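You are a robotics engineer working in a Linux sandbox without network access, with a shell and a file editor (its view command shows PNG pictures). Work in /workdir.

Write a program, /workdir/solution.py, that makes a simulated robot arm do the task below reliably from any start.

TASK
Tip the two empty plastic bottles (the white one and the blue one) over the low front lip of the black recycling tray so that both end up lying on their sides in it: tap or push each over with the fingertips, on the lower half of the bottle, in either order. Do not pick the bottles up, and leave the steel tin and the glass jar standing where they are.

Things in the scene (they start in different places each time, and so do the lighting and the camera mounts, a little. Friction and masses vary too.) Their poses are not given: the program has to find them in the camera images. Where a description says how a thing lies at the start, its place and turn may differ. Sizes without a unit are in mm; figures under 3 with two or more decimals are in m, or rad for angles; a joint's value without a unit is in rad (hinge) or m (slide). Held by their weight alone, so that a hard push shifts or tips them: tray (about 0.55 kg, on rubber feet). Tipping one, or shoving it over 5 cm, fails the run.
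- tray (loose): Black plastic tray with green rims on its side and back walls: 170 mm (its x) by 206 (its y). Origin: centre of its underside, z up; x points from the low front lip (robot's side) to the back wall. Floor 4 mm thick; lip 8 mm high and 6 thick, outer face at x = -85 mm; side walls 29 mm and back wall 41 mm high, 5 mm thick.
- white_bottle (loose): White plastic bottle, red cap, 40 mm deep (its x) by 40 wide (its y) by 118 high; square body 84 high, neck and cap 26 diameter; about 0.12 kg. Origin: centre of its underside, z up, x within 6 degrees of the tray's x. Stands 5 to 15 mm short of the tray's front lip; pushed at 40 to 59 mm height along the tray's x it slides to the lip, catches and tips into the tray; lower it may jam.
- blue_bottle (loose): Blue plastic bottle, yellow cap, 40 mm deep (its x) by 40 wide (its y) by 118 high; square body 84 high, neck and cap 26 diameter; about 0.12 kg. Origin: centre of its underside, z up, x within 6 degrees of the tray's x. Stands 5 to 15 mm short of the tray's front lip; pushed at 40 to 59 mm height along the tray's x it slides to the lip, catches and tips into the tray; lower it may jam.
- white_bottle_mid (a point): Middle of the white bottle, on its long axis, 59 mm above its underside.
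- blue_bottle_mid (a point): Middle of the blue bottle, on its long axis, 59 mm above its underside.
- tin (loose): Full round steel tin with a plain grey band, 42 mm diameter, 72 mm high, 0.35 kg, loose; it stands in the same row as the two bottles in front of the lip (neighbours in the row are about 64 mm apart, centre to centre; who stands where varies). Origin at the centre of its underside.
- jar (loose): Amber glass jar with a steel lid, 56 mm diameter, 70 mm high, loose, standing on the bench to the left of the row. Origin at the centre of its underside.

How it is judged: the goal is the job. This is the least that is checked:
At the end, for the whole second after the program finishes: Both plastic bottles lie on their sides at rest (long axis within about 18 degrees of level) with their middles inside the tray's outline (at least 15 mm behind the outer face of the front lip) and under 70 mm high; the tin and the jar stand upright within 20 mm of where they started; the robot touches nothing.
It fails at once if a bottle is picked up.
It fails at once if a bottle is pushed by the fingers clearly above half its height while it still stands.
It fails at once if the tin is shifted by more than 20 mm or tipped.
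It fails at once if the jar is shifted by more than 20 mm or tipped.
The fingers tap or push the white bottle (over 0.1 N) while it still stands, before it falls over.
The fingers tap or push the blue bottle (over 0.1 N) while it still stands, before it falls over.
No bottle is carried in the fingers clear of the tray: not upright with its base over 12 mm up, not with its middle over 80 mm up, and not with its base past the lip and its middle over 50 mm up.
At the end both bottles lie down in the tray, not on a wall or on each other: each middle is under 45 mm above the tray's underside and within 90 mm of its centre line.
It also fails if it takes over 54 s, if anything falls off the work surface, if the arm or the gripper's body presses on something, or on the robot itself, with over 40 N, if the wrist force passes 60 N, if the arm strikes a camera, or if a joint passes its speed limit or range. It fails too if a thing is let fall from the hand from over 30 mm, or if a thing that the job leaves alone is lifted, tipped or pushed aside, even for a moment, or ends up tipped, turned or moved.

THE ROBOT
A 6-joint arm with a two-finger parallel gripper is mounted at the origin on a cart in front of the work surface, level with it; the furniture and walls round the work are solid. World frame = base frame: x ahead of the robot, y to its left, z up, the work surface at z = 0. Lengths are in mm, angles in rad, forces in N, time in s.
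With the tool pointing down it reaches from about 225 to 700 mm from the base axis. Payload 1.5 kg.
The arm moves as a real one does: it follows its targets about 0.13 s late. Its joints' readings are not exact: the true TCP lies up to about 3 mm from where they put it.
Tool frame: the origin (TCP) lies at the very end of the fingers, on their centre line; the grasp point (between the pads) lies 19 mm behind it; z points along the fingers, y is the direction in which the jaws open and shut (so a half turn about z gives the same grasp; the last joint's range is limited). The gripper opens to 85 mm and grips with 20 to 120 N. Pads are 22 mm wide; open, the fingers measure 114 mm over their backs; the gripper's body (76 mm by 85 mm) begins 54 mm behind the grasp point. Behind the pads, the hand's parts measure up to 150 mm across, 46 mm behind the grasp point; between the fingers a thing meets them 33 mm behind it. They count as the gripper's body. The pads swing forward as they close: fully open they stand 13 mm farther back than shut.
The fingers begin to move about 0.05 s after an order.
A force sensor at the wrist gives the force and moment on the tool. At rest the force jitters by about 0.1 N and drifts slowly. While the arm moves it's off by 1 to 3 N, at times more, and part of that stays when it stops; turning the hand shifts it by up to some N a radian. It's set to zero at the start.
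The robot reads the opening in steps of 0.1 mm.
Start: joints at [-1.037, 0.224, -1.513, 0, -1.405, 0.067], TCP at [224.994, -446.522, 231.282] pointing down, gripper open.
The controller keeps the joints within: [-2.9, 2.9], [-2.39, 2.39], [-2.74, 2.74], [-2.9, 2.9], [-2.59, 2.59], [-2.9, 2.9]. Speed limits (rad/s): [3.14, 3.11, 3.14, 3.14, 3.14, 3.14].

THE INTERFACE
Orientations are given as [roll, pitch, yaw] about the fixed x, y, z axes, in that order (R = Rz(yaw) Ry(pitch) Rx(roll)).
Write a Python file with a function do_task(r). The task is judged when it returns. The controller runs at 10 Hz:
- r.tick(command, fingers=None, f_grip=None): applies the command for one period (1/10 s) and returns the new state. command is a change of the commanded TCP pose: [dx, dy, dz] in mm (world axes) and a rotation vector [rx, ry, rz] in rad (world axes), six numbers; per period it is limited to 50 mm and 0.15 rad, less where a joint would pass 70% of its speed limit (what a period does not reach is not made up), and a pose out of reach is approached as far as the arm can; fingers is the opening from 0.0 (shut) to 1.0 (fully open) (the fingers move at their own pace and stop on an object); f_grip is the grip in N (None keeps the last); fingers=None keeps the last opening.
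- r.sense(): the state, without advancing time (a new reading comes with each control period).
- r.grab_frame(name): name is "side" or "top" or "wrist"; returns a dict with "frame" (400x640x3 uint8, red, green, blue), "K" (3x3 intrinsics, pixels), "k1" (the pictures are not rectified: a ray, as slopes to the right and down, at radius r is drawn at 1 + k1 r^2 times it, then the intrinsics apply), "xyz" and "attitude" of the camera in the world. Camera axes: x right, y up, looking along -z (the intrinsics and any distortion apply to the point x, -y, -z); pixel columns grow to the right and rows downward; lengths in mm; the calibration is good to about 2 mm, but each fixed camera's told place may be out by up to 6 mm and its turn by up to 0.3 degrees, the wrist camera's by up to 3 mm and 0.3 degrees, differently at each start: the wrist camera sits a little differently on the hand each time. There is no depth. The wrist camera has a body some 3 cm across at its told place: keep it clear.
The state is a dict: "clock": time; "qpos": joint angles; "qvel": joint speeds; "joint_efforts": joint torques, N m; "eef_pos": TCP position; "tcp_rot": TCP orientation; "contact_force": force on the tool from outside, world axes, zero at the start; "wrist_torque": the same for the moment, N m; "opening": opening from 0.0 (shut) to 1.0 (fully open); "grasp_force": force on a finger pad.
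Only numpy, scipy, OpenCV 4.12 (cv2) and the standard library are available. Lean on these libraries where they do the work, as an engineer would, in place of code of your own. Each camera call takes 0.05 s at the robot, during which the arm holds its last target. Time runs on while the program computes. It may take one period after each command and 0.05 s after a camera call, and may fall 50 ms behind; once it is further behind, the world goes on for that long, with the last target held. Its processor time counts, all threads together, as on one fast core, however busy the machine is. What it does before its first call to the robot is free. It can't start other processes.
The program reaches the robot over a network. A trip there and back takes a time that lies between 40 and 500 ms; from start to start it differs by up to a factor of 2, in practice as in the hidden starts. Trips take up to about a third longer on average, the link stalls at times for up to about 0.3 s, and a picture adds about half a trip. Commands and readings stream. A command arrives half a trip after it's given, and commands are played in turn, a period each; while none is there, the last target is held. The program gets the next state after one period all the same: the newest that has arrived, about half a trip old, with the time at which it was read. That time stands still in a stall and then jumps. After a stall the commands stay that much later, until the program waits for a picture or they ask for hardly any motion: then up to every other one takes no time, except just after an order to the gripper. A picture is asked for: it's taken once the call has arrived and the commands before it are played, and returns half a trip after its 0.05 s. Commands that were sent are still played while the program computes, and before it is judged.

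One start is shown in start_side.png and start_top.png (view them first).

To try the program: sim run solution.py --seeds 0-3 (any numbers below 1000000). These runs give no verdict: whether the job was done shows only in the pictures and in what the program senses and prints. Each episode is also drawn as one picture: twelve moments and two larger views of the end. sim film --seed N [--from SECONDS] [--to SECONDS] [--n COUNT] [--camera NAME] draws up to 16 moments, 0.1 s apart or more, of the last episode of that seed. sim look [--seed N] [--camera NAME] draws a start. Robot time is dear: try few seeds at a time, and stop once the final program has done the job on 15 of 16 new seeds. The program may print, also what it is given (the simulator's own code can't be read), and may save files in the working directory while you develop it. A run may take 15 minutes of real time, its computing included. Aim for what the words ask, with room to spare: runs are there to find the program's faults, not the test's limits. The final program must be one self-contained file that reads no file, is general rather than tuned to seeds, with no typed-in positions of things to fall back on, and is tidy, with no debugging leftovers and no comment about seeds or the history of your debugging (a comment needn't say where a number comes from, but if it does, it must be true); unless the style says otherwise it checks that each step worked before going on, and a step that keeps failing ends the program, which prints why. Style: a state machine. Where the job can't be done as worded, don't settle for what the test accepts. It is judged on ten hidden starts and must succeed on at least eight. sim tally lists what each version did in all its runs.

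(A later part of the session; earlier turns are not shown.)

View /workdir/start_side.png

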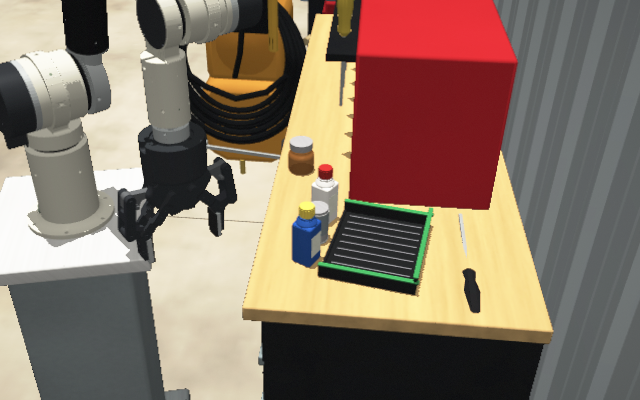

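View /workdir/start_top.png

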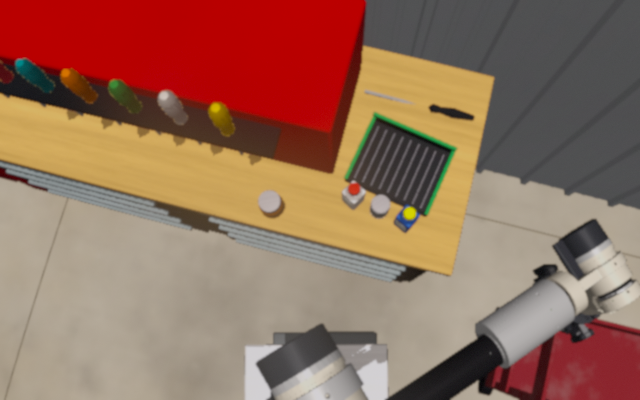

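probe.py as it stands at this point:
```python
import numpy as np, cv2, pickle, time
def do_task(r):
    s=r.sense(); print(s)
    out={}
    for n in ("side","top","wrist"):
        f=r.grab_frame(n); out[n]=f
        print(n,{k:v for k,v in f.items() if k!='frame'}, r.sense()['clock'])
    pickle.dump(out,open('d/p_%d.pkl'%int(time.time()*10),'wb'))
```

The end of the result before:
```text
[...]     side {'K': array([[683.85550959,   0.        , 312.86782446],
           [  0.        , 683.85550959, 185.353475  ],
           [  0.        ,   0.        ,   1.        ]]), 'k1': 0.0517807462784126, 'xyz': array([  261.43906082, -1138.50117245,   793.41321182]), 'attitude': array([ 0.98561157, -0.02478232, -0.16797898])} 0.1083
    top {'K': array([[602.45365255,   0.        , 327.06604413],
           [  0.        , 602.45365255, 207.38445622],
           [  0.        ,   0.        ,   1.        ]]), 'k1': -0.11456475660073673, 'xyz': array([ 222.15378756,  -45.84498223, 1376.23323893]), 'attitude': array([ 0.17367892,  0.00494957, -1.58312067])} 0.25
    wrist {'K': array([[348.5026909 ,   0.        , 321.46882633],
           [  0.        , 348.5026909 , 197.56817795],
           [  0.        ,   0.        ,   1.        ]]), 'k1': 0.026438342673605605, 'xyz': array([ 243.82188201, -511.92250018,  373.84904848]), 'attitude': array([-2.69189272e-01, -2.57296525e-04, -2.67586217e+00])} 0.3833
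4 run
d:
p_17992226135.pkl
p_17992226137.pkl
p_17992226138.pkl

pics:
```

```bash
cd /workdir; for s in 4 5 6 7 8 9 10 11; do sim look --seed $s --camera top; done; sim look --seed 4 --camera wrist; ls pics . ; cat > v.py <<'E'
import pickle,glob,cv2,numpy as np
rows=[]
for p in sorted(glob.glob('d/p_*.pkl')):
    d=pickle.load(open(p,'rb'))
    rows.append(np.hstack([d[n]['frame'] for n in ('side','top','wrist')]))
cv2.imwrite('d/all.png',np.vstack(rows)[:,:,::-1])
E
python3 v.py
```

View /workdir/d/all.png

```text
picture: /workdir/pics/look_1.png
picture: /workdir/pics/look_2.png
picture: /workdir/pics/look_3.png
picture: /workdir/pics/look_4.png
picture: /workdir/pics/look_5.png
picture: /workdir/pics/look_6.png
picture: /workdir/pics/look_7.png
picture: /workdir/pics/look_8.png
picture: /workdir/pics/look_9.png
.:
d
pics
probe.py
start_side.png
start_top.png

pics:
look_1.png
look_2.png
look_3.png
look_4.png
look_5.png
look_6.png
look_7.png
look_8.png
look_9.png
```

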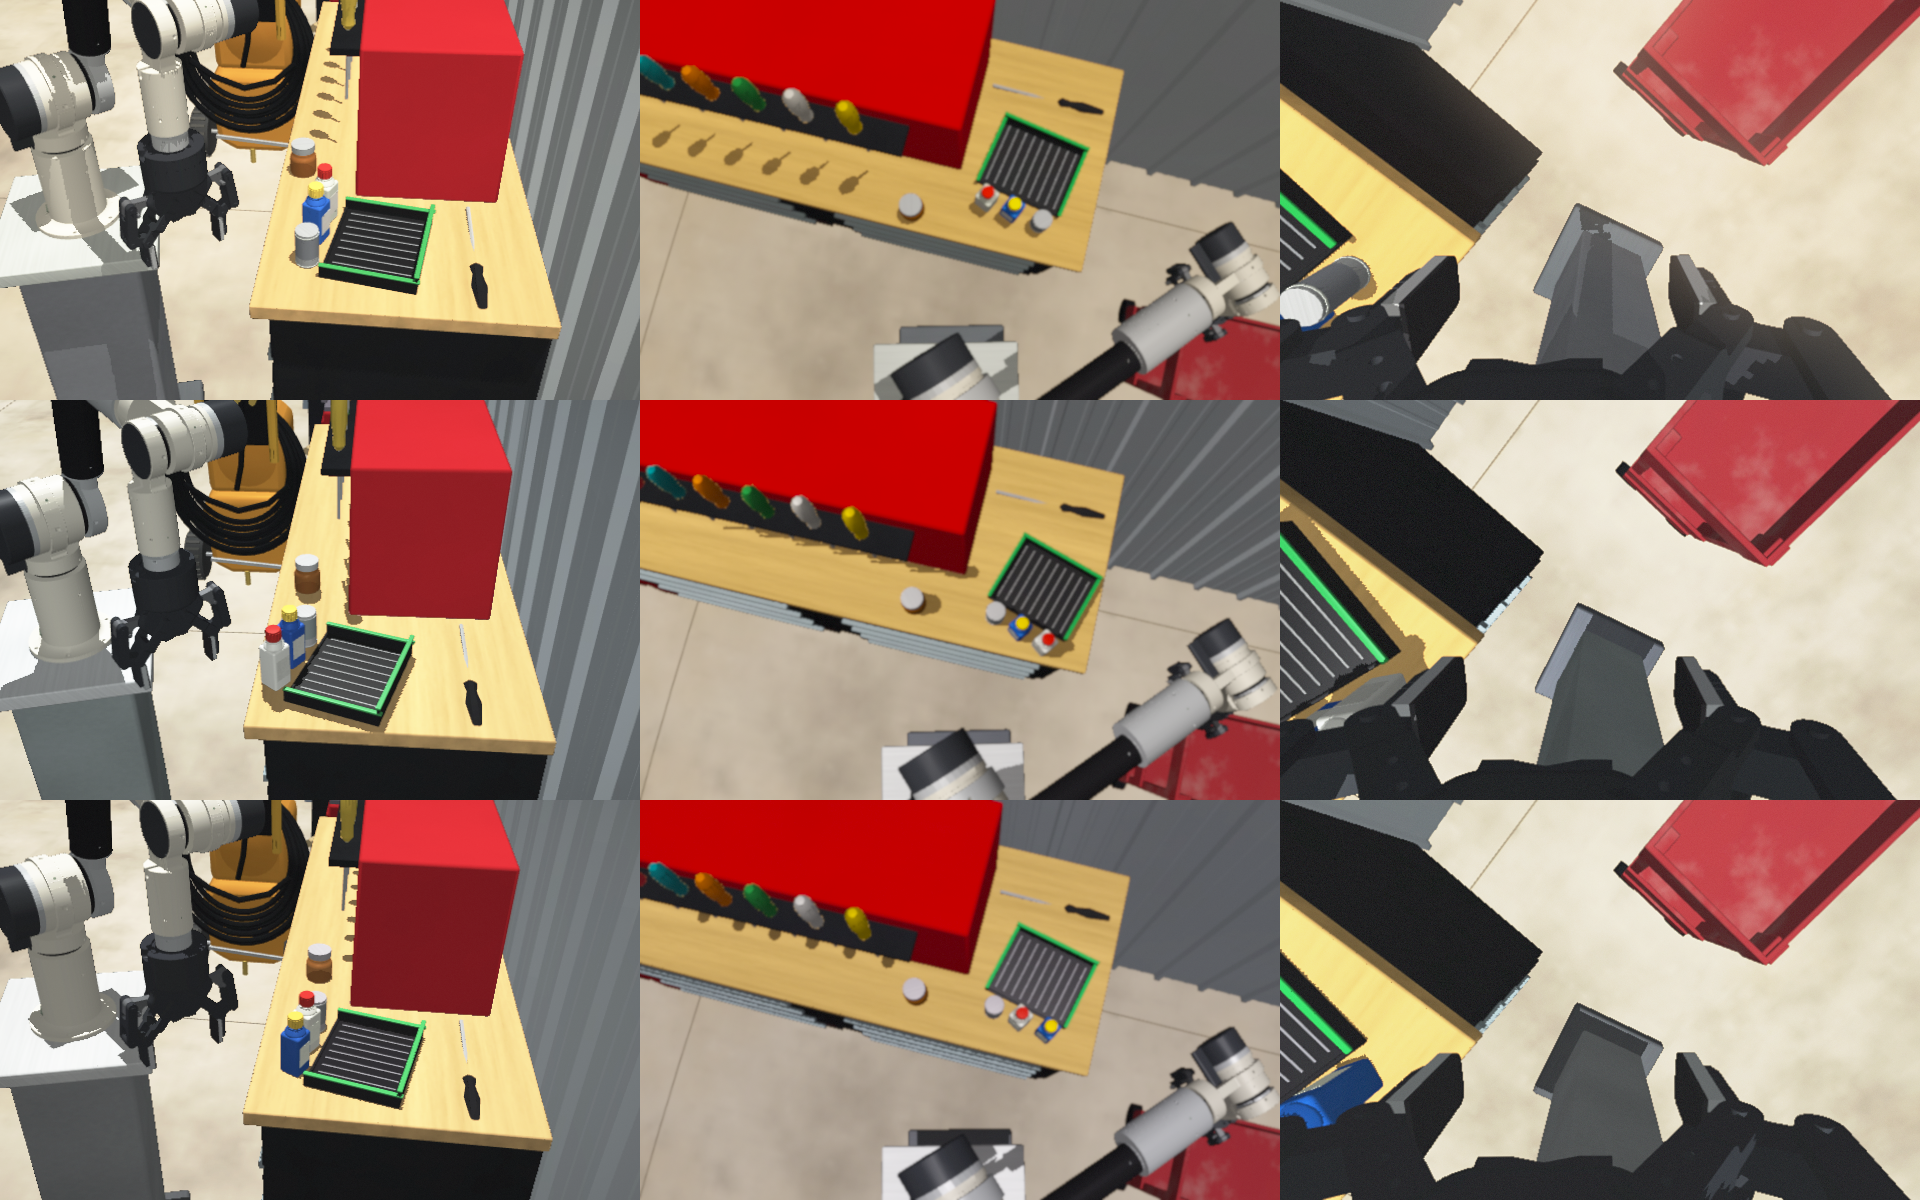

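```bash
cd /workdir; cat > v.py <<'E'
import cv2,numpy as np
ims=[cv2.imread(f'pics/look_{i}.png') for i in range(1,9)]
print(ims[0].shape)
ims=[cv2.resize(i[70:290,240:520],None,fx=1.7,fy=1.7,interpolation=cv2.INTER_CUBIC) for i in ims]
cv2.imwrite('d/all.png',np.vstack([np.hstack(ims[:4]),np.hstack(ims[4:])]))
E
python3 v.py
cat > v2.py <<'E'
import pickle,glob,cv2,numpy as np
from scipy.spatial.transform import Rotation as Ro
def bp(f,uv,z):
    n=cv2.undistortPoints(np.array([[uv]],float),f['K'],np.array([f['k1'],0,0,0]))[0,0]
    d=Ro.from_euler('xyz',f['attitude']).apply([n[0],-n[1],-1]); return (f['xyz']+d*(z-f['xyz'][2])/d[2]).round(0)
d=pickle.load(open(sorted(glob.glob('d/p_*.pkl'))[0],'rb'))
t=d['top']
for n,uv,z in [('red',(348,191),118),('yel',(375,204),118),('jar',(270,206),70),('tr',(368,115),41),('tr',(447,149),41),('benchFR',(441,271),0),('benchBR',(483,71),0),('chestcorner',(321,168),0),('benchF',(100,195),0)]: print(n,bp(t,uv,z))
s=d['side']
print(bp(s,(357,194),0),bp(s,(496,202),0))
Rt=Ro.from_euler('xyz',[-3.14156,0.00124,-1.104]); p=np.array([224.885,-446.27,230.718])
w=d['wrist']; print(Rt.inv().apply(w['xyz']-p)); print((Rt.inv()*Ro.from_euler('xyz',w['attitude'])).as_matrix().round(3))
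E
python3 v2.py
```

View /workdir/d/all.png

```text
(400, 640, 3)
red [462. -91. 118.]
yel [ 434. -146.  118.]
jar [442.  77.  70.]
tr [ 652. -144.   41.]
tr [ 570. -320.   41.]
benchFR [ 298. -301.    0.]
benchBR [ 774. -428.    0.]
chestcorner [540. -35.   0.]
benchF [487. 479.   0.]
[547. -39.   0.] [ 810. -115.    0.]
[  66.97446416   12.6306836  -143.21566464]
[[-0.001  0.964  0.265]
 [ 1.     0.001  0.   ]
 [-0.     0.265 -0.964]]
```

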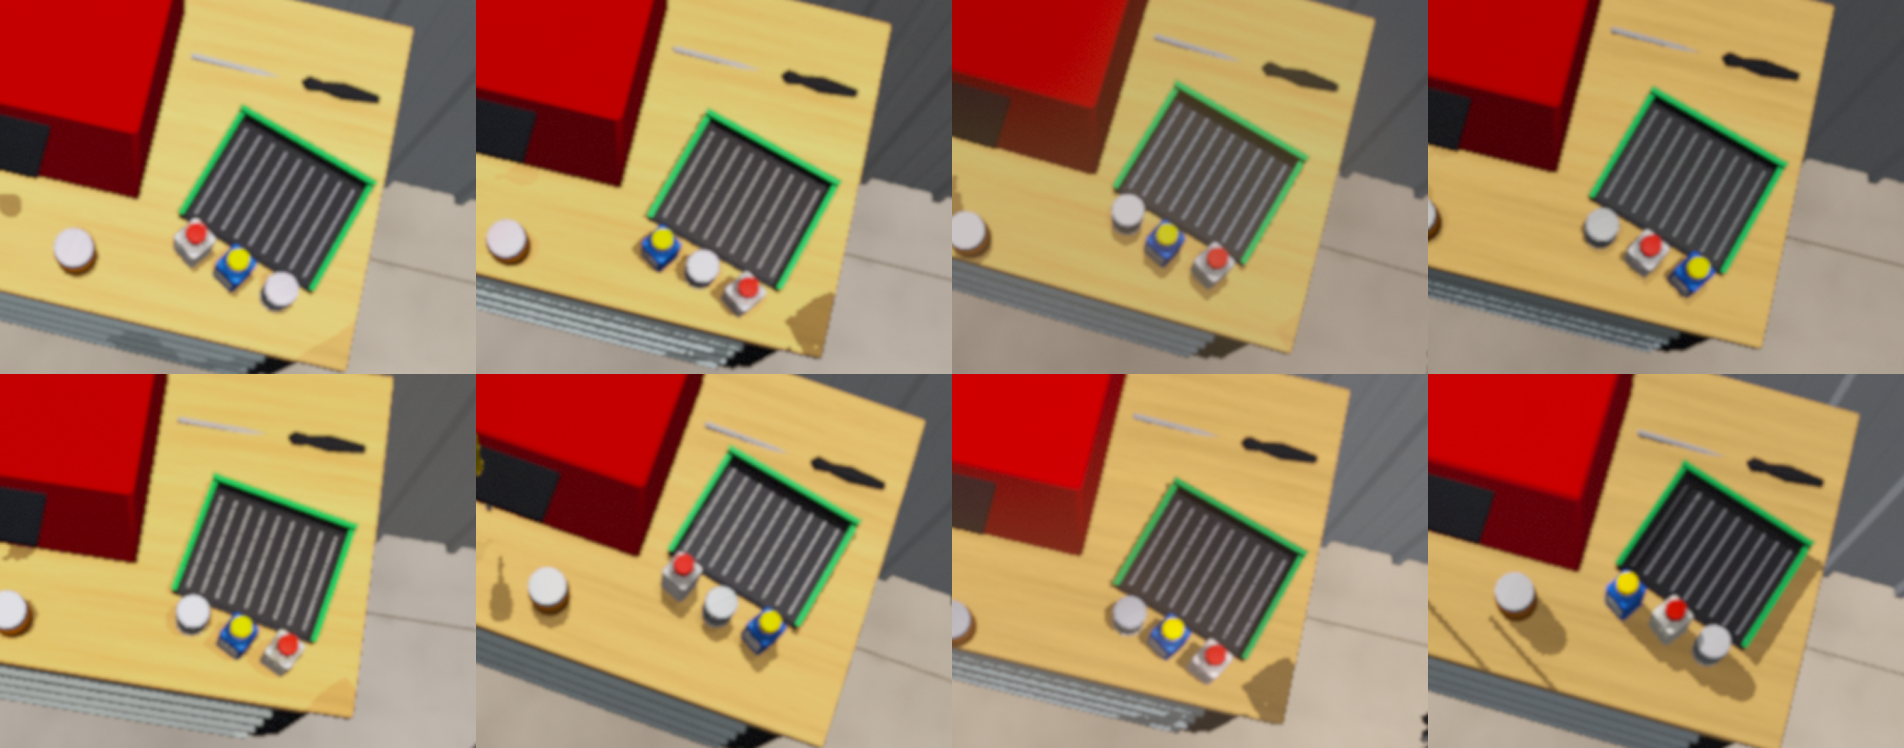

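```bash
cd /workdir; rm d/p_*; cat > probe.py <<'E'
import numpy as np, cv2, pickle, time
from scipy.spatial.transform import Rotation as Ro
def do_task(r):
    log=[];frames=[]
    s=r.sense(); P=[s['eef_pos'].copy(),Ro.from_euler('xyz',s['tcp_rot'])]
    def go(p,R,v=200):
        dp=np.array(p)-P[0]; dr=(R*P[1].inv()).as_rotvec()
        n=int(max(np.linalg.norm(dp)/v*10,np.linalg.norm(dr)/0.06,3)*1.5)
        u=np.linspace(0,1,n+1); w=np.diff(u*u*(3-2*u))
        for k in w: log.append(r.tick(np.r_[dp*k,dr*k],fingers=0.0))
        for k in range(8): log.append(r.tick(np.zeros(6)))
        P[:]=[np.array(p,float),R]; s=log[-1]; print(s['clock'],s['eef_pos'].round(1),s['qpos'].round(2),s['contact_force'].round(1))
        frames.append({n:r.grab_frame(n) for n in('wrist','side','top')})
    def ori(yaw,t): return Ro.from_euler('z',yaw)*Ro.from_euler('y',-t)*Ro.from_euler('xyz',[np.pi,0,-np.pi/2])
    go([400,-110,220],ori(-.45,.52))
    go([370,-120,150],ori(-.45,.52))
    go([350,-120,70],ori(-.45,.52))
    pickle.dump((log,frames),open('d/k.pkl','wb'))
E
sim run probe.py --seeds 0; cat > v.py <<'E'
import pickle,cv2,numpy as np
from scipy.optimize import least_squares
log,fr=pickle.load(open('d/k.pkl','rb'))
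cv2.imwrite('d/all.png',np.vstack([np.hstack([d[n]['frame'] for n in ('side','top','wrist')]) for d in fr])[:,:,::-1])
from scipy.spatial.transform import Rotation as Ro
q=np.array([s['qpos'] for s in log]);p=np.array([s['eef_pos'] for s in log]);z=Ro.from_euler('xyz',[s['tcp_rot'] for s in log]).apply([0,0,1])
def f(x):
    a=q[:,1];b=a-q[:,2]
    rr=x[0]*np.sin(a)+x[1]*np.sin(b)+x[4]*np.cos(b)+x[5];h=x[2]+x[0]*np.cos(a)+x[1]*np.cos(b)-x[4]*np.sin(b)
    return (np.c_[rr*np.cos(q[:,0]),rr*np.sin(q[:,0]),h]+x[3]*z-p).ravel()
o=least_squares(f,[400,400,200,300,0,0]);print(o.x,np.abs(o.fun).max())
E
python3 v.py
```

View /workdir/d/all.png

```text
seed 0: ran (9.43 s)
  peaks (forces smoothed over 0.04 s; joint_speed as a share of its limit): {'wrist_N': 1.15, 'joint_speed': 0.39}
  printed:
    3.55 [ 400.  -110.4  220.8] [-0.04 -0.43 -2.26 -0.27 -0.85  2.11] [ 0.4 -0.3  0.1]
    5.4667 [ 370.5 -120.2  151. ] [-0.09 -0.45 -2.45 -0.29 -0.67  2.11] [ 0.5 -0.4  0.5]
    7.475 [ 350.2 -120.3   70.8] [-0.11 -0.34 -2.62 -0.43 -0.41  2.27] [ 0.5 -0.3  0.1]
seed 0 drawn, picture: /workdir/pics/film_5_0.png
1 run
[438.95256267 412.40602155 302.67765714 429.64636673   5.47053855
  -2.50375561] 38.92518700200597
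```

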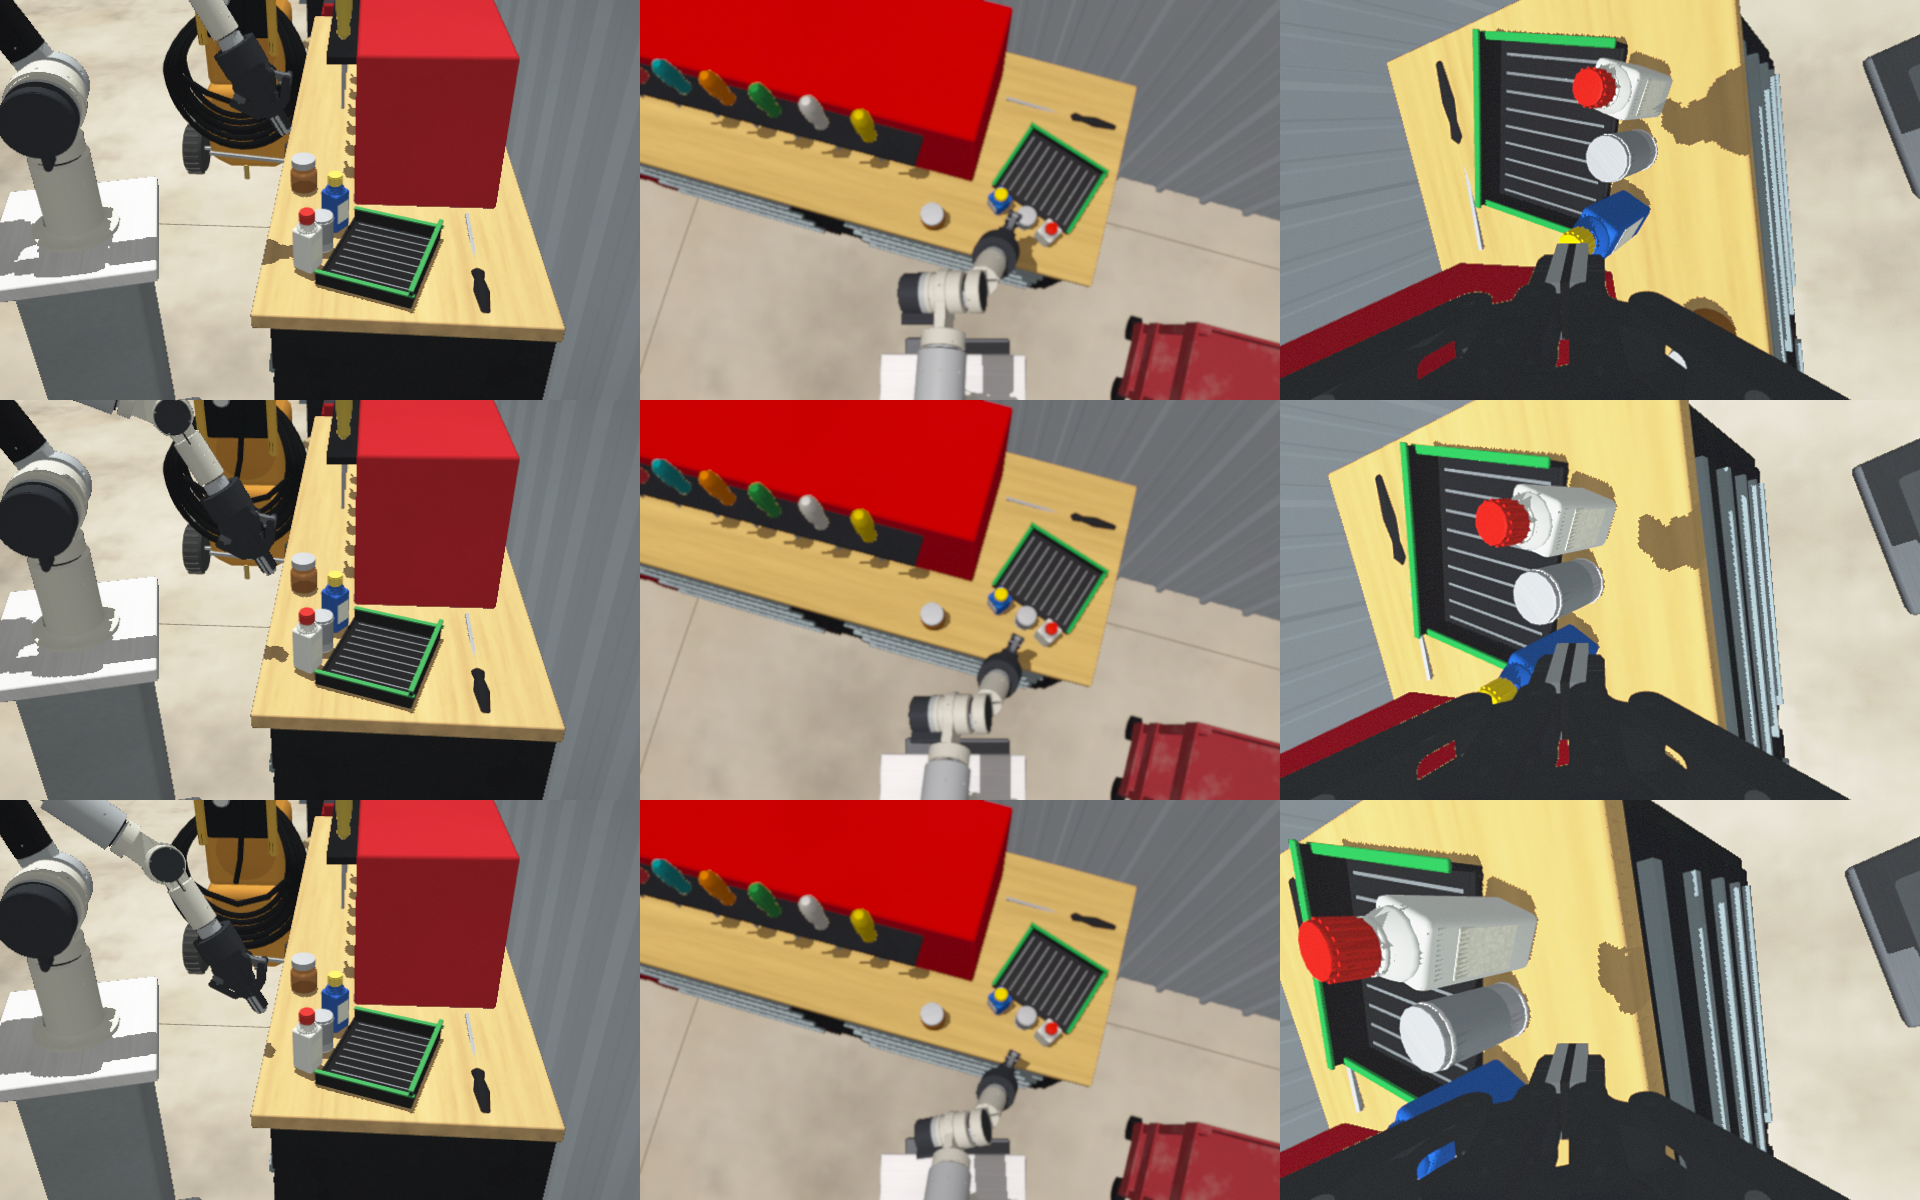

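```bash
cd /workdir; cat > v3.py <<'E'
import pickle,cv2,numpy as np
from scipy.optimize import least_squares
from scipy.spatial.transform import Rotation as Ro
log,fr=pickle.load(open('d/k.pkl','rb'))
q=np.array([s['qpos'] for s in log]);p=np.array([s['eef_pos'] for s in log]);R=Ro.from_euler('xyz',[s['tcp_rot'] for s in log]);z=R.apply([0,0,1])
def fk(x,q,z):
    a=q[:,1];b=a-q[:,2]
    R4=Ro.from_euler('z',q[:,:1])*Ro.from_euler('y',b[:,None])*Ro.from_euler('z',x[-1]*q[:,3:4])
    rr=x[0]*np.sin(a)+x[1]*np.sin(b);h=x[2]+x[0]*np.cos(a)+x[1]*np.cos(b)
    return np.c_[rr*np.cos(q[:,0])-x[4]*np.sin(q[:,0]),rr*np.sin(q[:,0])+x[4]*np.cos(q[:,0]),h]+x[3]*z+R4.apply([0,x[5],0])
for sg in(1,-1):
  o=least_squares(lambda x:(fk(np.r_[x,sg],q,z)-p).ravel(),[400,400,200,300,0,0]);print(o.x,np.abs(o.fun).max())
def rays(f,uv):
    n=cv2.undistortPoints(np.array(uv,float).reshape(-1,1,2),f['K'],np.array([f['k1'],0,0,0]))[:,0]
    d=Ro.from_euler('xyz',f['attitude']).apply(np.c_[n[:,0],-n[:,1],-np.ones(len(n))]); return d/np.linalg.norm(d,axis=1)[:,None]
def proj(f,P):
    c=Ro.from_euler('xyz',f['attitude']).inv().apply(P-f['xyz'])*[1,-1,-1]
    return cv2.projectPoints(c,np.zeros(3),np.zeros(3),f['K'],np.array([f['k1'],0,0,0]))[0][:,0]
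from scipy.spatial import ConvexHull
cs=[]
for d in fr:
    f=d['wrist'];h=cv2.cvtColor(f['frame'],cv2.COLOR_RGB2HSV)
    m=(((h[...,0]<8)|(h[...,0]>172))&(h[...,1]>150)&(h[...,2]>70)).astype('u1');m[230:]=0
    c=max(cv2.findContours(m,0,1)[0],key=cv2.contourArea)[:,0];cs.append(c)
def res(x):
    a=np.linspace(0,6.28,60);out=[]
    P=np.vstack([np.c_[x[0]+x[4]*np.cos(a),x[1]+x[4]*np.sin(a),0*a+zz] for zz in x[2:4]])
    for d,c in zip(fr,cs):
        e=ConvexHull(proj(d['wrist'],P)).equations
        out.append((c@e[:,:2].T+e[:,2]).max(1)+.5)
    return np.concatenate(out)
o=least_squares(res,[400,-200,100,118,13],loss='soft_l1');print(o.x,np.std(o.fun))
cv2.imwrite('d/all.png',np.hstack([cv2.resize(fr[1]['wrist']['frame'][20:320,90:390],None,fx=3,fy=3,interpolation=0),cv2.resize(fr[2]['side']['frame'][130:330,170:470],None,fx=4.5,fy=4.5)[:,:1000]])[:,:,::-1])
E
python3 v3.py
```

View /workdir/d/all.png

```text
[357.35 425.45 261.58 308.35  12.6  -45.9 ] 9.094947017729282e-13
[347.07851553 427.16178474 259.12944692 294.89491103 -80.23487746
  48.6762579 ] 4.540467442509865
[ 416.07149298 -203.63610131  101.71423676  119.27441674   13.73425669] 0.9988831438921858
```

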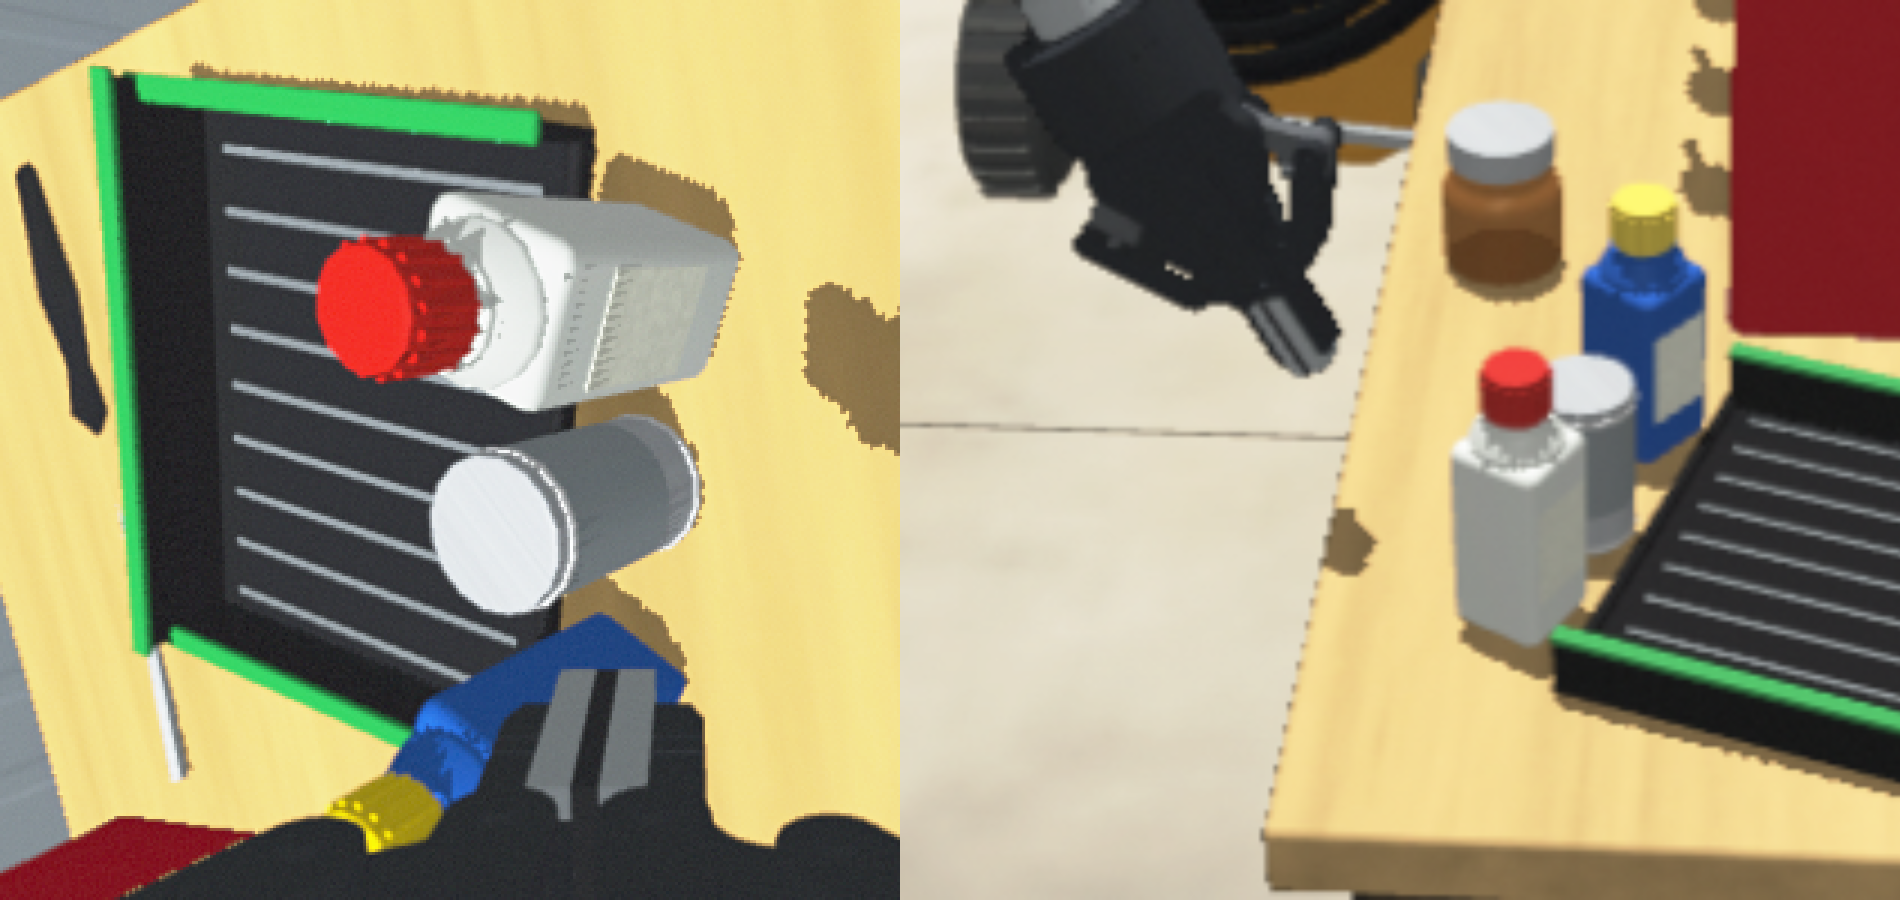

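```bash
cd /workdir; cat > ik.py <<'E'
import numpy as np
from scipy.optimize import least_squares
from scipy.spatial.transform import Rotation as Ro
def fk(q):
    a=q[1];b=a-q[2];R4=Ro.from_euler('ZYZ',[q[0],b,q[3]]);z=(R4*Ro.from_euler('y',-q[4])).apply([0,0,1])
    return Ro.from_euler('z',q[0]).apply([357.35*np.sin(a)+425.45*np.sin(b),12.6,261.58+357.35*np.cos(a)+425.45*np.cos(b)])+308.35*z+R4.apply([0,-45.9,0]),z
print(fk([-0.11,-0.34,-2.62,-0.43,-0.41]))
for t in (30,33,36,40):
  for r,az,yaw in((380,-.3,-.5),(400,-.2,-.55),(400,-.5,-.4),(420,-.3,-.45),(480,-.2,-.55)):
    tt=np.radians(t);z=np.array([np.sin(tt)*np.cos(yaw),np.sin(tt)*np.sin(yaw),-np.cos(tt)]);p=[r*np.cos(az),r*np.sin(az),46]
    o=least_squares(lambda q:np.r_[fk(q)[0]-p,300*(fk(q)[1]-z)],[az,-.3,-2.5,0,-.5]);print(t,r,az,yaw,o.x.round(2))
E
python3 ik.py
```

```text
(array([ 347.01991158, -119.17515196,   66.98073526]), array([ 0.43900824, -0.21566563, -0.87221563]))
30 380 -0.3 -0.5 [-0.07 -0.21 -2.63 -0.72 -0.32]
30 400 -0.2 -0.55 [ 0.07 -0.11 -2.56 -0.87 -0.39]
30 400 -0.5 -0.4 [-0.43 -0.16 -2.51  0.05 -0.27]
30 420 -0.3 -0.45 [-0.13 -0.09 -2.52 -0.66 -0.26]
30 480 -0.2 -0.55 [ 0.01  0.11 -2.33 -0.85 -0.36]
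33 380 -0.3 -0.5 [-0.09 -0.23 -2.69 -0.98 -0.27]
33 400 -0.2 -0.55 [ 0.07 -0.12 -2.61 -1.1  -0.36]
33 400 -0.5 -0.4 [-0.43 -0.17 -2.55  0.08 -0.19]
33 420 -0.3 -0.45 [-0.15 -0.1  -2.58 -1.   -0.19]
33 480 -0.2 -0.55 [ 0.    0.1  -2.39 -1.11 -0.32]
36 380 -0.3 -0.5 [-0.14 -0.24 -2.74 -1.35 -0.22]
36 400 -0.2 -0.55 [ 0.05 -0.13 -2.65 -1.35 -0.35]
36 400 -0.5 -0.4 [-0.43 -0.18 -2.58  0.16 -0.12]
36 420 -0.3 -0.45 [-0.25 -0.11 -2.64 -1.6  -0.12]
36 480 -0.2 -0.55 [-0.02  0.1  -2.43 -1.4  -0.31]
40 380 -0.3 -0.5 [-0.26 -0.26 -2.79 -2.03 -0.17]
40 400 -0.2 -0.55 [ 0.03 -0.12 -2.7  -1.69 -0.36]
40 400 -0.5 -0.4 [-0.5  -0.19 -2.57  0.77 -0.09]
40 420 -0.3 -0.45 [-0.42 -0.13 -2.63 -2.84 -0.06]
40 480 -0.2 -0.55 [-0.05  0.1  -2.48 -1.77 -0.32]
```

```bash
cd /workdir; cat > solution.py <<'E'
"""Tip the white and the blue bottle over the tray's front lip.

The top camera finds the tray; the wrist camera then measures the tray and the
bottle caps from close by. Each bottle is pushed with the tip of the shut
fingers. The hand leans forward with the jaws one above the other, so that only
the tip meets the bottle and the hand is narrow between the neighbours.

Lengths are in mm. "Tray frame": origin under the tray's centre, x from the lip
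to the back wall, z up.
"""
from dataclasses import dataclass

import cv2
import numpy as np
from scipy.optimize import least_squares
from scipy.spatial.transform import Rotation

# Scene geometry, tray frame.
LIP_X = -85.0
RIMS = np.array([[[-85, 100.5, 28], [80, 100.5, 28]],
                 [[-85, -100.5, 28], [80, -100.5, 28]],
                 [[82.5, -103, 40], [82.5, 103, 40]]], float)
BOTTLE_HALF = 20.0
CAP_SIZE = 26.0
CAP_Z_STANDING = 109.5
CAP_Z_LYING = 24.0

# Colour ranges in OpenCV's HSV: hue, half width of hue, least saturation, least value.
GREEN = (68, 16, 80, 60)
CAP_COLOURS = {"white": (0, 9, 130, 60), "blue": (29, 6, 160, 70)}

# Hand poses, tray frame.
LEAN = np.radians(30)
TIP_AHEAD = 6.0                      # leading edge of the leaning fingers, ahead of the TCP
SURVEY_POINT = np.array([-150.0, 65.0, 220.0])
TRAVEL_Z = 160.0
PUSH_Z = 45.0
STANDOFF = 16.0
PUSH_END_X = -109.0                  # the bottle is well past its balance point here

# Motion and limits.
PERIOD = 0.1
FAST, SLOW, PUSH_SPEED = 250.0, 120.0, 25.0
TURN_SPEED = 0.7
FORCE_LIMIT = 8.0
MAX_TRIES = 3
LAST_START = 42.0                    # s; a push begun later would not finish in time


class StepFailed(Exception):
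    """A step did not have the effect that it should have."""


# ---------------------------------------------------------------- vision

@dataclass
class Tray:
    x: float
    y: float
    yaw: float

    def to_world(self, p):
        return Rotation.from_euler("z", self.yaw).apply(p) + [self.x, self.y, 0]

    def to_local(self, p):
        return Rotation.from_euler("z", -self.yaw).apply(p - np.array([self.x, self.y, 0]))

    def hand_attitude(self):
        """Fingers down and leaning toward the tray, wrist camera on the right."""
        return Rotation.from_euler("ZYZX", [0, 0, 0, 0]) if False else (
            Rotation.from_euler("ZY", [self.yaw, -LEAN])
            * Rotation.from_euler("xyz", [np.pi, 0, -np.pi / 2]))


class Picture:
    def __init__(self, shot):
        self.hsv = cv2.cvtColor(shot["frame"], cv2.COLOR_RGB2HSV).astype(np.int16)
        self.K = np.asarray(shot["K"], float)
        self.distortion = np.array([shot["k1"], 0, 0, 0], float)
        self.origin = np.asarray(shot["xyz"], float)
        self.attitude = Rotation.from_euler("xyz", shot["attitude"])

    def mask(self, colour):
        hue, width, saturation, value = colour
        off_hue = np.abs((self.hsv[..., 0] - hue + 90) % 180 - 90)
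        return ((off_hue <= width) & (self.hsv[..., 1] >= saturation)
                & (self.hsv[..., 2] >= value)).astype(np.uint8)

    def on_plane(self, pixels, z):
        """World points at height z (one value, or one per pixel) seen at the pixels."""
        slopes = cv2.undistortPoints(np.asarray(pixels, float).reshape(-1, 1, 2),
                                     self.K, self.distortion)[:, 0]
        rays = self.attitude.apply(np.c_[slopes[:, 0], -slopes[:, 1], -np.ones(len(slopes))])
        return self.origin + rays * ((z - self.origin[2]) / rays[:, 2])[:, None]


def fit_tray(picture, pixels, guess):
    """Fit the three green rims to the pixels; returns the tray and each rim's inlier count."""
    pixels = pixels[::max(1, len(pixels) // 500)]
    seen = [picture.on_plane(pixels, rim[0, 2]) for rim in RIMS]

    def distances(pose):
        rows = []
        for points, (a, b) in zip(seen, RIMS):
            local = Tray(*pose).to_local(points)
            rows.append(np.linalg.norm(local - np.clip(local, a, b), axis=1))
        return np.array(rows)

    fit = least_squares(lambda pose: distances(pose).min(axis=0), [guess.x, guess.y, guess.yaw],
                        loss="soft_l1", f_scale=4.0, x_scale=[1, 1, 0.01], max_nfev=30)
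    shares = (distances(fit.x) < 8.0).mean(axis=1)
    if shares.min() < 0.08 or shares.sum() < 0.85:
        raise StepFailed("the green pixels do not have the shape of the tray's rim")
    return Tray(*fit.x)


def find_tray(picture):
    """Find the tray anywhere in an overview picture."""
    green = picture.mask(GREEN)
    count, labels = cv2.connectedComponents(cv2.dilate(green, np.ones((11, 11), np.uint8)))
    for label in range(1, count):
        pixels = np.argwhere((labels == label) & (green > 0))[:, ::-1]
        if len(pixels) < 100:
            continue
        points = picture.on_plane(pixels, RIMS[..., 2].mean())[:, :2]
        centre, size, _ = cv2.minAreaRect(points.astype(np.float32))
        if not 140 < min(size) <= max(size) < 250:
            continue
        to_back = points.mean(axis=0) - centre    # the lip has no green rim
        return fit_tray(picture, pixels, Tray(*centre, np.arctan2(to_back[1], to_back[0])))
    raise StepFailed("no tray in the top picture")


def refine_tray(picture, tray):
    """Measure the tray again, in a close picture."""
    pixels = np.argwhere(picture.mask(GREEN))[:, ::-1]
    if len(pixels) < 300:
        raise StepFailed("no tray in the wrist picture")
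    local = tray.to_local(picture.on_plane(pixels, RIMS[..., 2].mean()))
    return fit_tray(picture, pixels[np.abs(local[:, :2]).max(axis=1) < 140], tray)


def find_cap(picture, tray, colour, z, x_range):
    """Tray-frame centre of a cap of this colour at height z within x_range, or None."""
    mask = cv2.morphologyEx(picture.mask(colour), cv2.MORPH_OPEN, np.ones((3, 3), np.uint8))
    mask = cv2.morphologyEx(mask, cv2.MORPH_CLOSE, np.ones((5, 5), np.uint8))
    contours, _ = cv2.findContours(mask, cv2.RETR_EXTERNAL, cv2.CHAIN_APPROX_SIMPLE)
    for contour in sorted(contours, key=cv2.contourArea, reverse=True):
        blob = cv2.moments(cv2.convexHull(contour))
        if blob["m00"] < 100:
            continue
        point = picture.on_plane([blob["m10"] / blob["m00"], blob["m01"] / blob["m00"]], z)[0]
        depth = -picture.attitude.inv().apply(point - picture.origin)[2]
        size = 2 * np.sqrt(blob["m00"] / np.pi) * depth / picture.K[0, 0]
        local = tray.to_local(point)
        if 0.75 < size / CAP_SIZE < 1.5 and x_range[0] < local[0] < x_range[1] and abs(local[1]) < 90:
            print("   size", round(size, 1))
            return local
    return None


# ---------------------------------------------------------------- motion

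class Arm:
    """Straight moves with the fingers shut; keeps track of the commanded pose."""

    def __init__(self, r):
        self.r = r
        self.state = r.sense()
        self.position, self.attitude = self.measured()

    def measured(self):
        return np.array(self.state["eef_pos"]), Rotation.from_euler("xyz", self.state["tcp_rot"])

    def tick(self, command):
        self.state = self.r.tick(command, fingers=0.0)

    def move(self, position, attitude, speed, guarded=False):
        """Stream an eased move; a guarded one is broken off if the hand meets resistance."""
        shift = position - self.position
        turn = (attitude * self.attitude.inv()).as_rotvec()
        duration = 1.5 * max(np.linalg.norm(shift) / speed, np.linalg.norm(turn) / TURN_SPEED)
        phase = np.linspace(0, 1, max(3, int(np.ceil(duration / PERIOD))) + 1)
        rest_force = np.array(self.state["contact_force"])
        for share in np.diff(phase ** 2 * (3 - 2 * phase)):
            self.tick(np.r_[shift, turn] * share)
            self.position = self.position + shift * share
            self.attitude = Rotation.from_rotvec(turn * share) * self.attitude
            force = np.linalg.norm(self.state["contact_force"] - rest_force)
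            if guarded and force > FORCE_LIMIT:
                raise StepFailed(f"the hand met a resistance of {force:.0f} N")

    def at_target(self):
        position, attitude = self.measured()
        return (np.linalg.norm(position - self.position) < 2.0
                and (attitude * self.attitude.inv()).magnitude() < 0.02)

    def settle(self):
        """Wait until the arm rests at its target, making up for any motion that was cut short."""
        for _ in range(2):
            for _ in range(20):
                self.tick(np.zeros(6))
                if self.at_target() and np.abs(self.state["qvel"]).max() < 0.03:
                    return
            target = self.position, self.attitude
            self.position, self.attitude = self.measured()
            self.move(*target, SLOW)
        raise StepFailed("the arm does not reach its target")


# ---------------------------------------------------------------- state machine

class Job:
    """Each state is a method that returns the next state; None ends the job."""

    def __init__(self, r):
        self.r = r
        self.arm = Arm(r)
        self.tray = None
        self.cap = None
        self.pushes = dict.fromkeys(CAP_COLOURS, 0)

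    def run(self):
        failures = {}
        state = self.locate
        while state:
            try:
                state = state()
            except StepFailed as reason:
                name = state.__name__
                failures[name] = failures.get(name, 0) + 1
                print(f"{name} failed: {reason}")
                if failures[name] >= MAX_TRIES:
                    print("Giving up.")
                    return
                if state in (self.approach, self.push):
                    state = self.withdraw

    def go(self, point, speed, guarded=False):
        self.arm.move(self.tray.to_world(point), self.tray.hand_attitude(), speed, guarded)

    def standoff_point(self, z):
        return [self.cap[0] - BOTTLE_HALF - TIP_AHEAD - STANDOFF, self.cap[1], z]

    def locate(self):
        self.tray = find_tray(Picture(self.r.grab_frame("top")))
        print(self.tray)
        return self.survey

    def survey(self):
        self.go(SURVEY_POINT, FAST)
        self.arm.settle()
        picture = Picture(self.r.grab_frame("wrist"))
        self.tray = refine_tray(picture, self.tray)
        print(self.arm.state["clock"], self.tray)
        standing, lying = {}, {}
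        for name, colour in CAP_COLOURS.items():
            upright = find_cap(picture, self.tray, colour, CAP_Z_STANDING, (-145, -90))
            fallen = find_cap(picture, self.tray, colour, CAP_Z_LYING, (-15, 80))
            if upright is not None:
                standing[name] = upright
            elif fallen is not None:
                lying[name] = fallen
        print(standing, lying)
        if len(lying) == len(CAP_COLOURS):
            print("Both bottles lie in the tray.")
            return None
        if not standing:
            raise StepFailed("a bottle is seen neither standing at the lip nor lying in the tray")
        name = min(standing, key=self.pushes.get)
        self.pushes[name] += 1
        self.cap = standing[name]
        return self.approach

    def approach(self):
        self.go(self.standoff_point(TRAVEL_Z), FAST)
        self.go(self.standoff_point(PUSH_Z), SLOW, guarded=True)
        self.arm.settle()
        return self.push

    def push(self):
        self.go([PUSH_END_X, self.cap[1], PUSH_Z], PUSH_SPEED, guarded=True)
        self.arm.settle()
        return self.withdraw

    def withdraw(self):
        self.go(self.standoff_point(PUSH_Z + 10), SLOW)
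        self.go(self.standoff_point(TRAVEL_Z), FAST)
        return self.survey


def do_task(r):
    Job(r).run()
E
python3 - <<'E'
s=open('/workdir/solution.py').read()
s=s.replace('''Rotation.from_euler("ZYZX", [0, 0, 0, 0]) if False else (
            Rotation.from_euler("ZY", [self.yaw, -LEAN])
            * Rot''','''(Rotation.from_euler("ZY", [self.yaw, -LEAN])
                * Rot''')
open('/workdir/solution.py','w').write(s)
E
cat > tail.py <<'E'

_do=do_task
def do_task(r):
    import pickle,time,os
    class W:
        def __init__(s): s.log=[];s.fr=[]
        def sense(s): return r.sense()
        def tick(s,*a,**k): x=r.tick(*a,**k); s.log.append(x); return x
        def grab_frame(s,n): f=r.grab_frame(n); s.fr.append((n,f)); return f
    w=W()
    try: _do(w)
    finally:
        w.grab_frame('side')
        q=np.array([x['qpos'] for x in w.log]); tag='%d'%(time.time_ns()//1000%10**10)
        print('tag',tag,'q3min',q[:,2].min().round(2),'q5max',q[:,4].max().round(2))
        pickle.dump((w.log,w.fr),open('d/r_%s.pkl'%tag,'wb'))
E
cat solution.py tail.py > dev.py; sim run dev.py --seeds 0-1
```

```text
seed 0: stopped at 54.00 s: out of time (54.0 s)
  peaks (forces smoothed over 0.04 s; joint_speed as a share of its limit): {'wrist_N': 25.37, 'joint_speed': 0.48}
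  printed:
    Tray(x=np.float64(545.5496879889796), y=np.float64(-216.1064844466685), yaw=np.float64(-0.5829414582357982))
    3.3583 Tray(x=np.float64(548.4246012846764), y=np.float64(-215.4435216223613), yaw=np.float64(-0.5763112094951682))
       size 27.7
       size 29.8
    {'white': array([-116.65680491,  -59.40091464,  109.5       ]), 'blue': array([-113.95262706,   65.90350975,  109.5       ])} {}
    11.9667 Tray(x=np.float64(563.9240137670322), y=np.float64(-220.8100332769752), yaw=np.float64(-0.5498780547630434))
       size 28.9
       size 29.7
    {'white': array([-107.87618691,  -61.28664145,  109.5       ]), 'blue': array([-128.19000817,   65.47936868,  109.5       ])} {}
    approach failed: the arm does not reach its target
    22.675 Tray(x=np.float64(563.864056664709), y=np.float64(-220.39915876555924), yaw=np.float64(-0.5494338021148886))
       size 26.1
       size 29.8
    {'white': array([-107.75180383,  -59.73134913,  109.5       ]), 'blue': array([-127.98744124,   65.0594358 ,  109.5       ])} {}
    30.8833 Tray(x=np.float64(580.9960402034185), y=np.float64(-226.90455345521764), yaw=np.float64(-0.5126182835989743))
       size 27.8
       size 29.7
    {'white': array([-108.42134079,  -60.39248249,  109.5       ]), 'blue': array([-143.64362007,   66.95228478,  109.5       ])} {}
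    survey failed: the green pixels do not have the shape of the tray's rim
    41.1 Tray(x=np.float64(593.6854112267064), y=np.float64(-237.11053032683435), yaw=np.float64(-0.5481691815081291))
       size 25.7
       size 30.0
    {'white': array([-122.58332504,  -61.09046354,  109.5       ]), 'blue': array([-108.6081927 ,   68.18669907,  109.5       ])} {}
    push failed: the hand met a resistance of 11 N
    49.3083 Tray(x=np.float64(602.0093575591783), y=np.float64(-242.94859617163777), yaw=np.float64(-0.5047093892802865))
       size 24.6
       size 29.8
    {'white': array([-108.78444346,  -56.67183003,  109.5       ]), 'blue': array([-115.71173329,   73.88234398,  109.5       ])} {}
    push failed: the hand met a resistance of 12 N
seed 1: ran (22.14 s)
  peaks (forces smoothed over 0.04 s; joint_speed as a share of its limit): {'wrist_N': 8.68, 'joint_speed': 0.46}
  printed:
    Tray(x=np.float64(537.585390688861), y=np.float64(-195.2003746360635), yaw=np.float64(-0.4400632368737071))
    3.0167 Tray(x=np.float64(552.0680043217642), y=np.float64(-203.90559943105862), yaw=np.float64(-0.43666105188018794))
       size 30.1
       size 30.5
    {'white': array([-119.88637217,   62.7574336 ,  109.5       ]), 'blue': array([-119.45543986,    0.26829449,  109.5       ])} {}
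    push failed: the hand met a resistance of 8 N
    9.7667 Tray(x=np.float64(558.6621240567302), y=np.float64(-206.388475268821), yaw=np.float64(-0.4683130376015933))
       size 30.4
       size 30.4
    {'white': array([-108.98646509,   59.5558319 ,  109.5       ]), 'blue': array([-126.57696841,   -4.1833113 ,  109.5       ])} {}
    push failed: the hand met a resistance of 9 N
    16.8083 Tray(x=np.float64(561.9205486836094), y=np.float64(-208.0997921879592), yaw=np.float64(-0.4732627660770044))
       size 30.2
       size 30.5
    {'white': array([-112.84841319,   58.88082171,  109.5       ]), 'blue': array([-108.87647043,   -4.01774076,  109.5       ])} {}
    push failed: the hand met a resistance of 9 N
    Giving up.
    tag 2862353791 q3min -2.5 q5max -0.25
seed 0 drawn, picture: /workdir/pics/film_7_0.png
seed 1 drawn, picture: /workdir/pics/film_7_1.png
2 run
```

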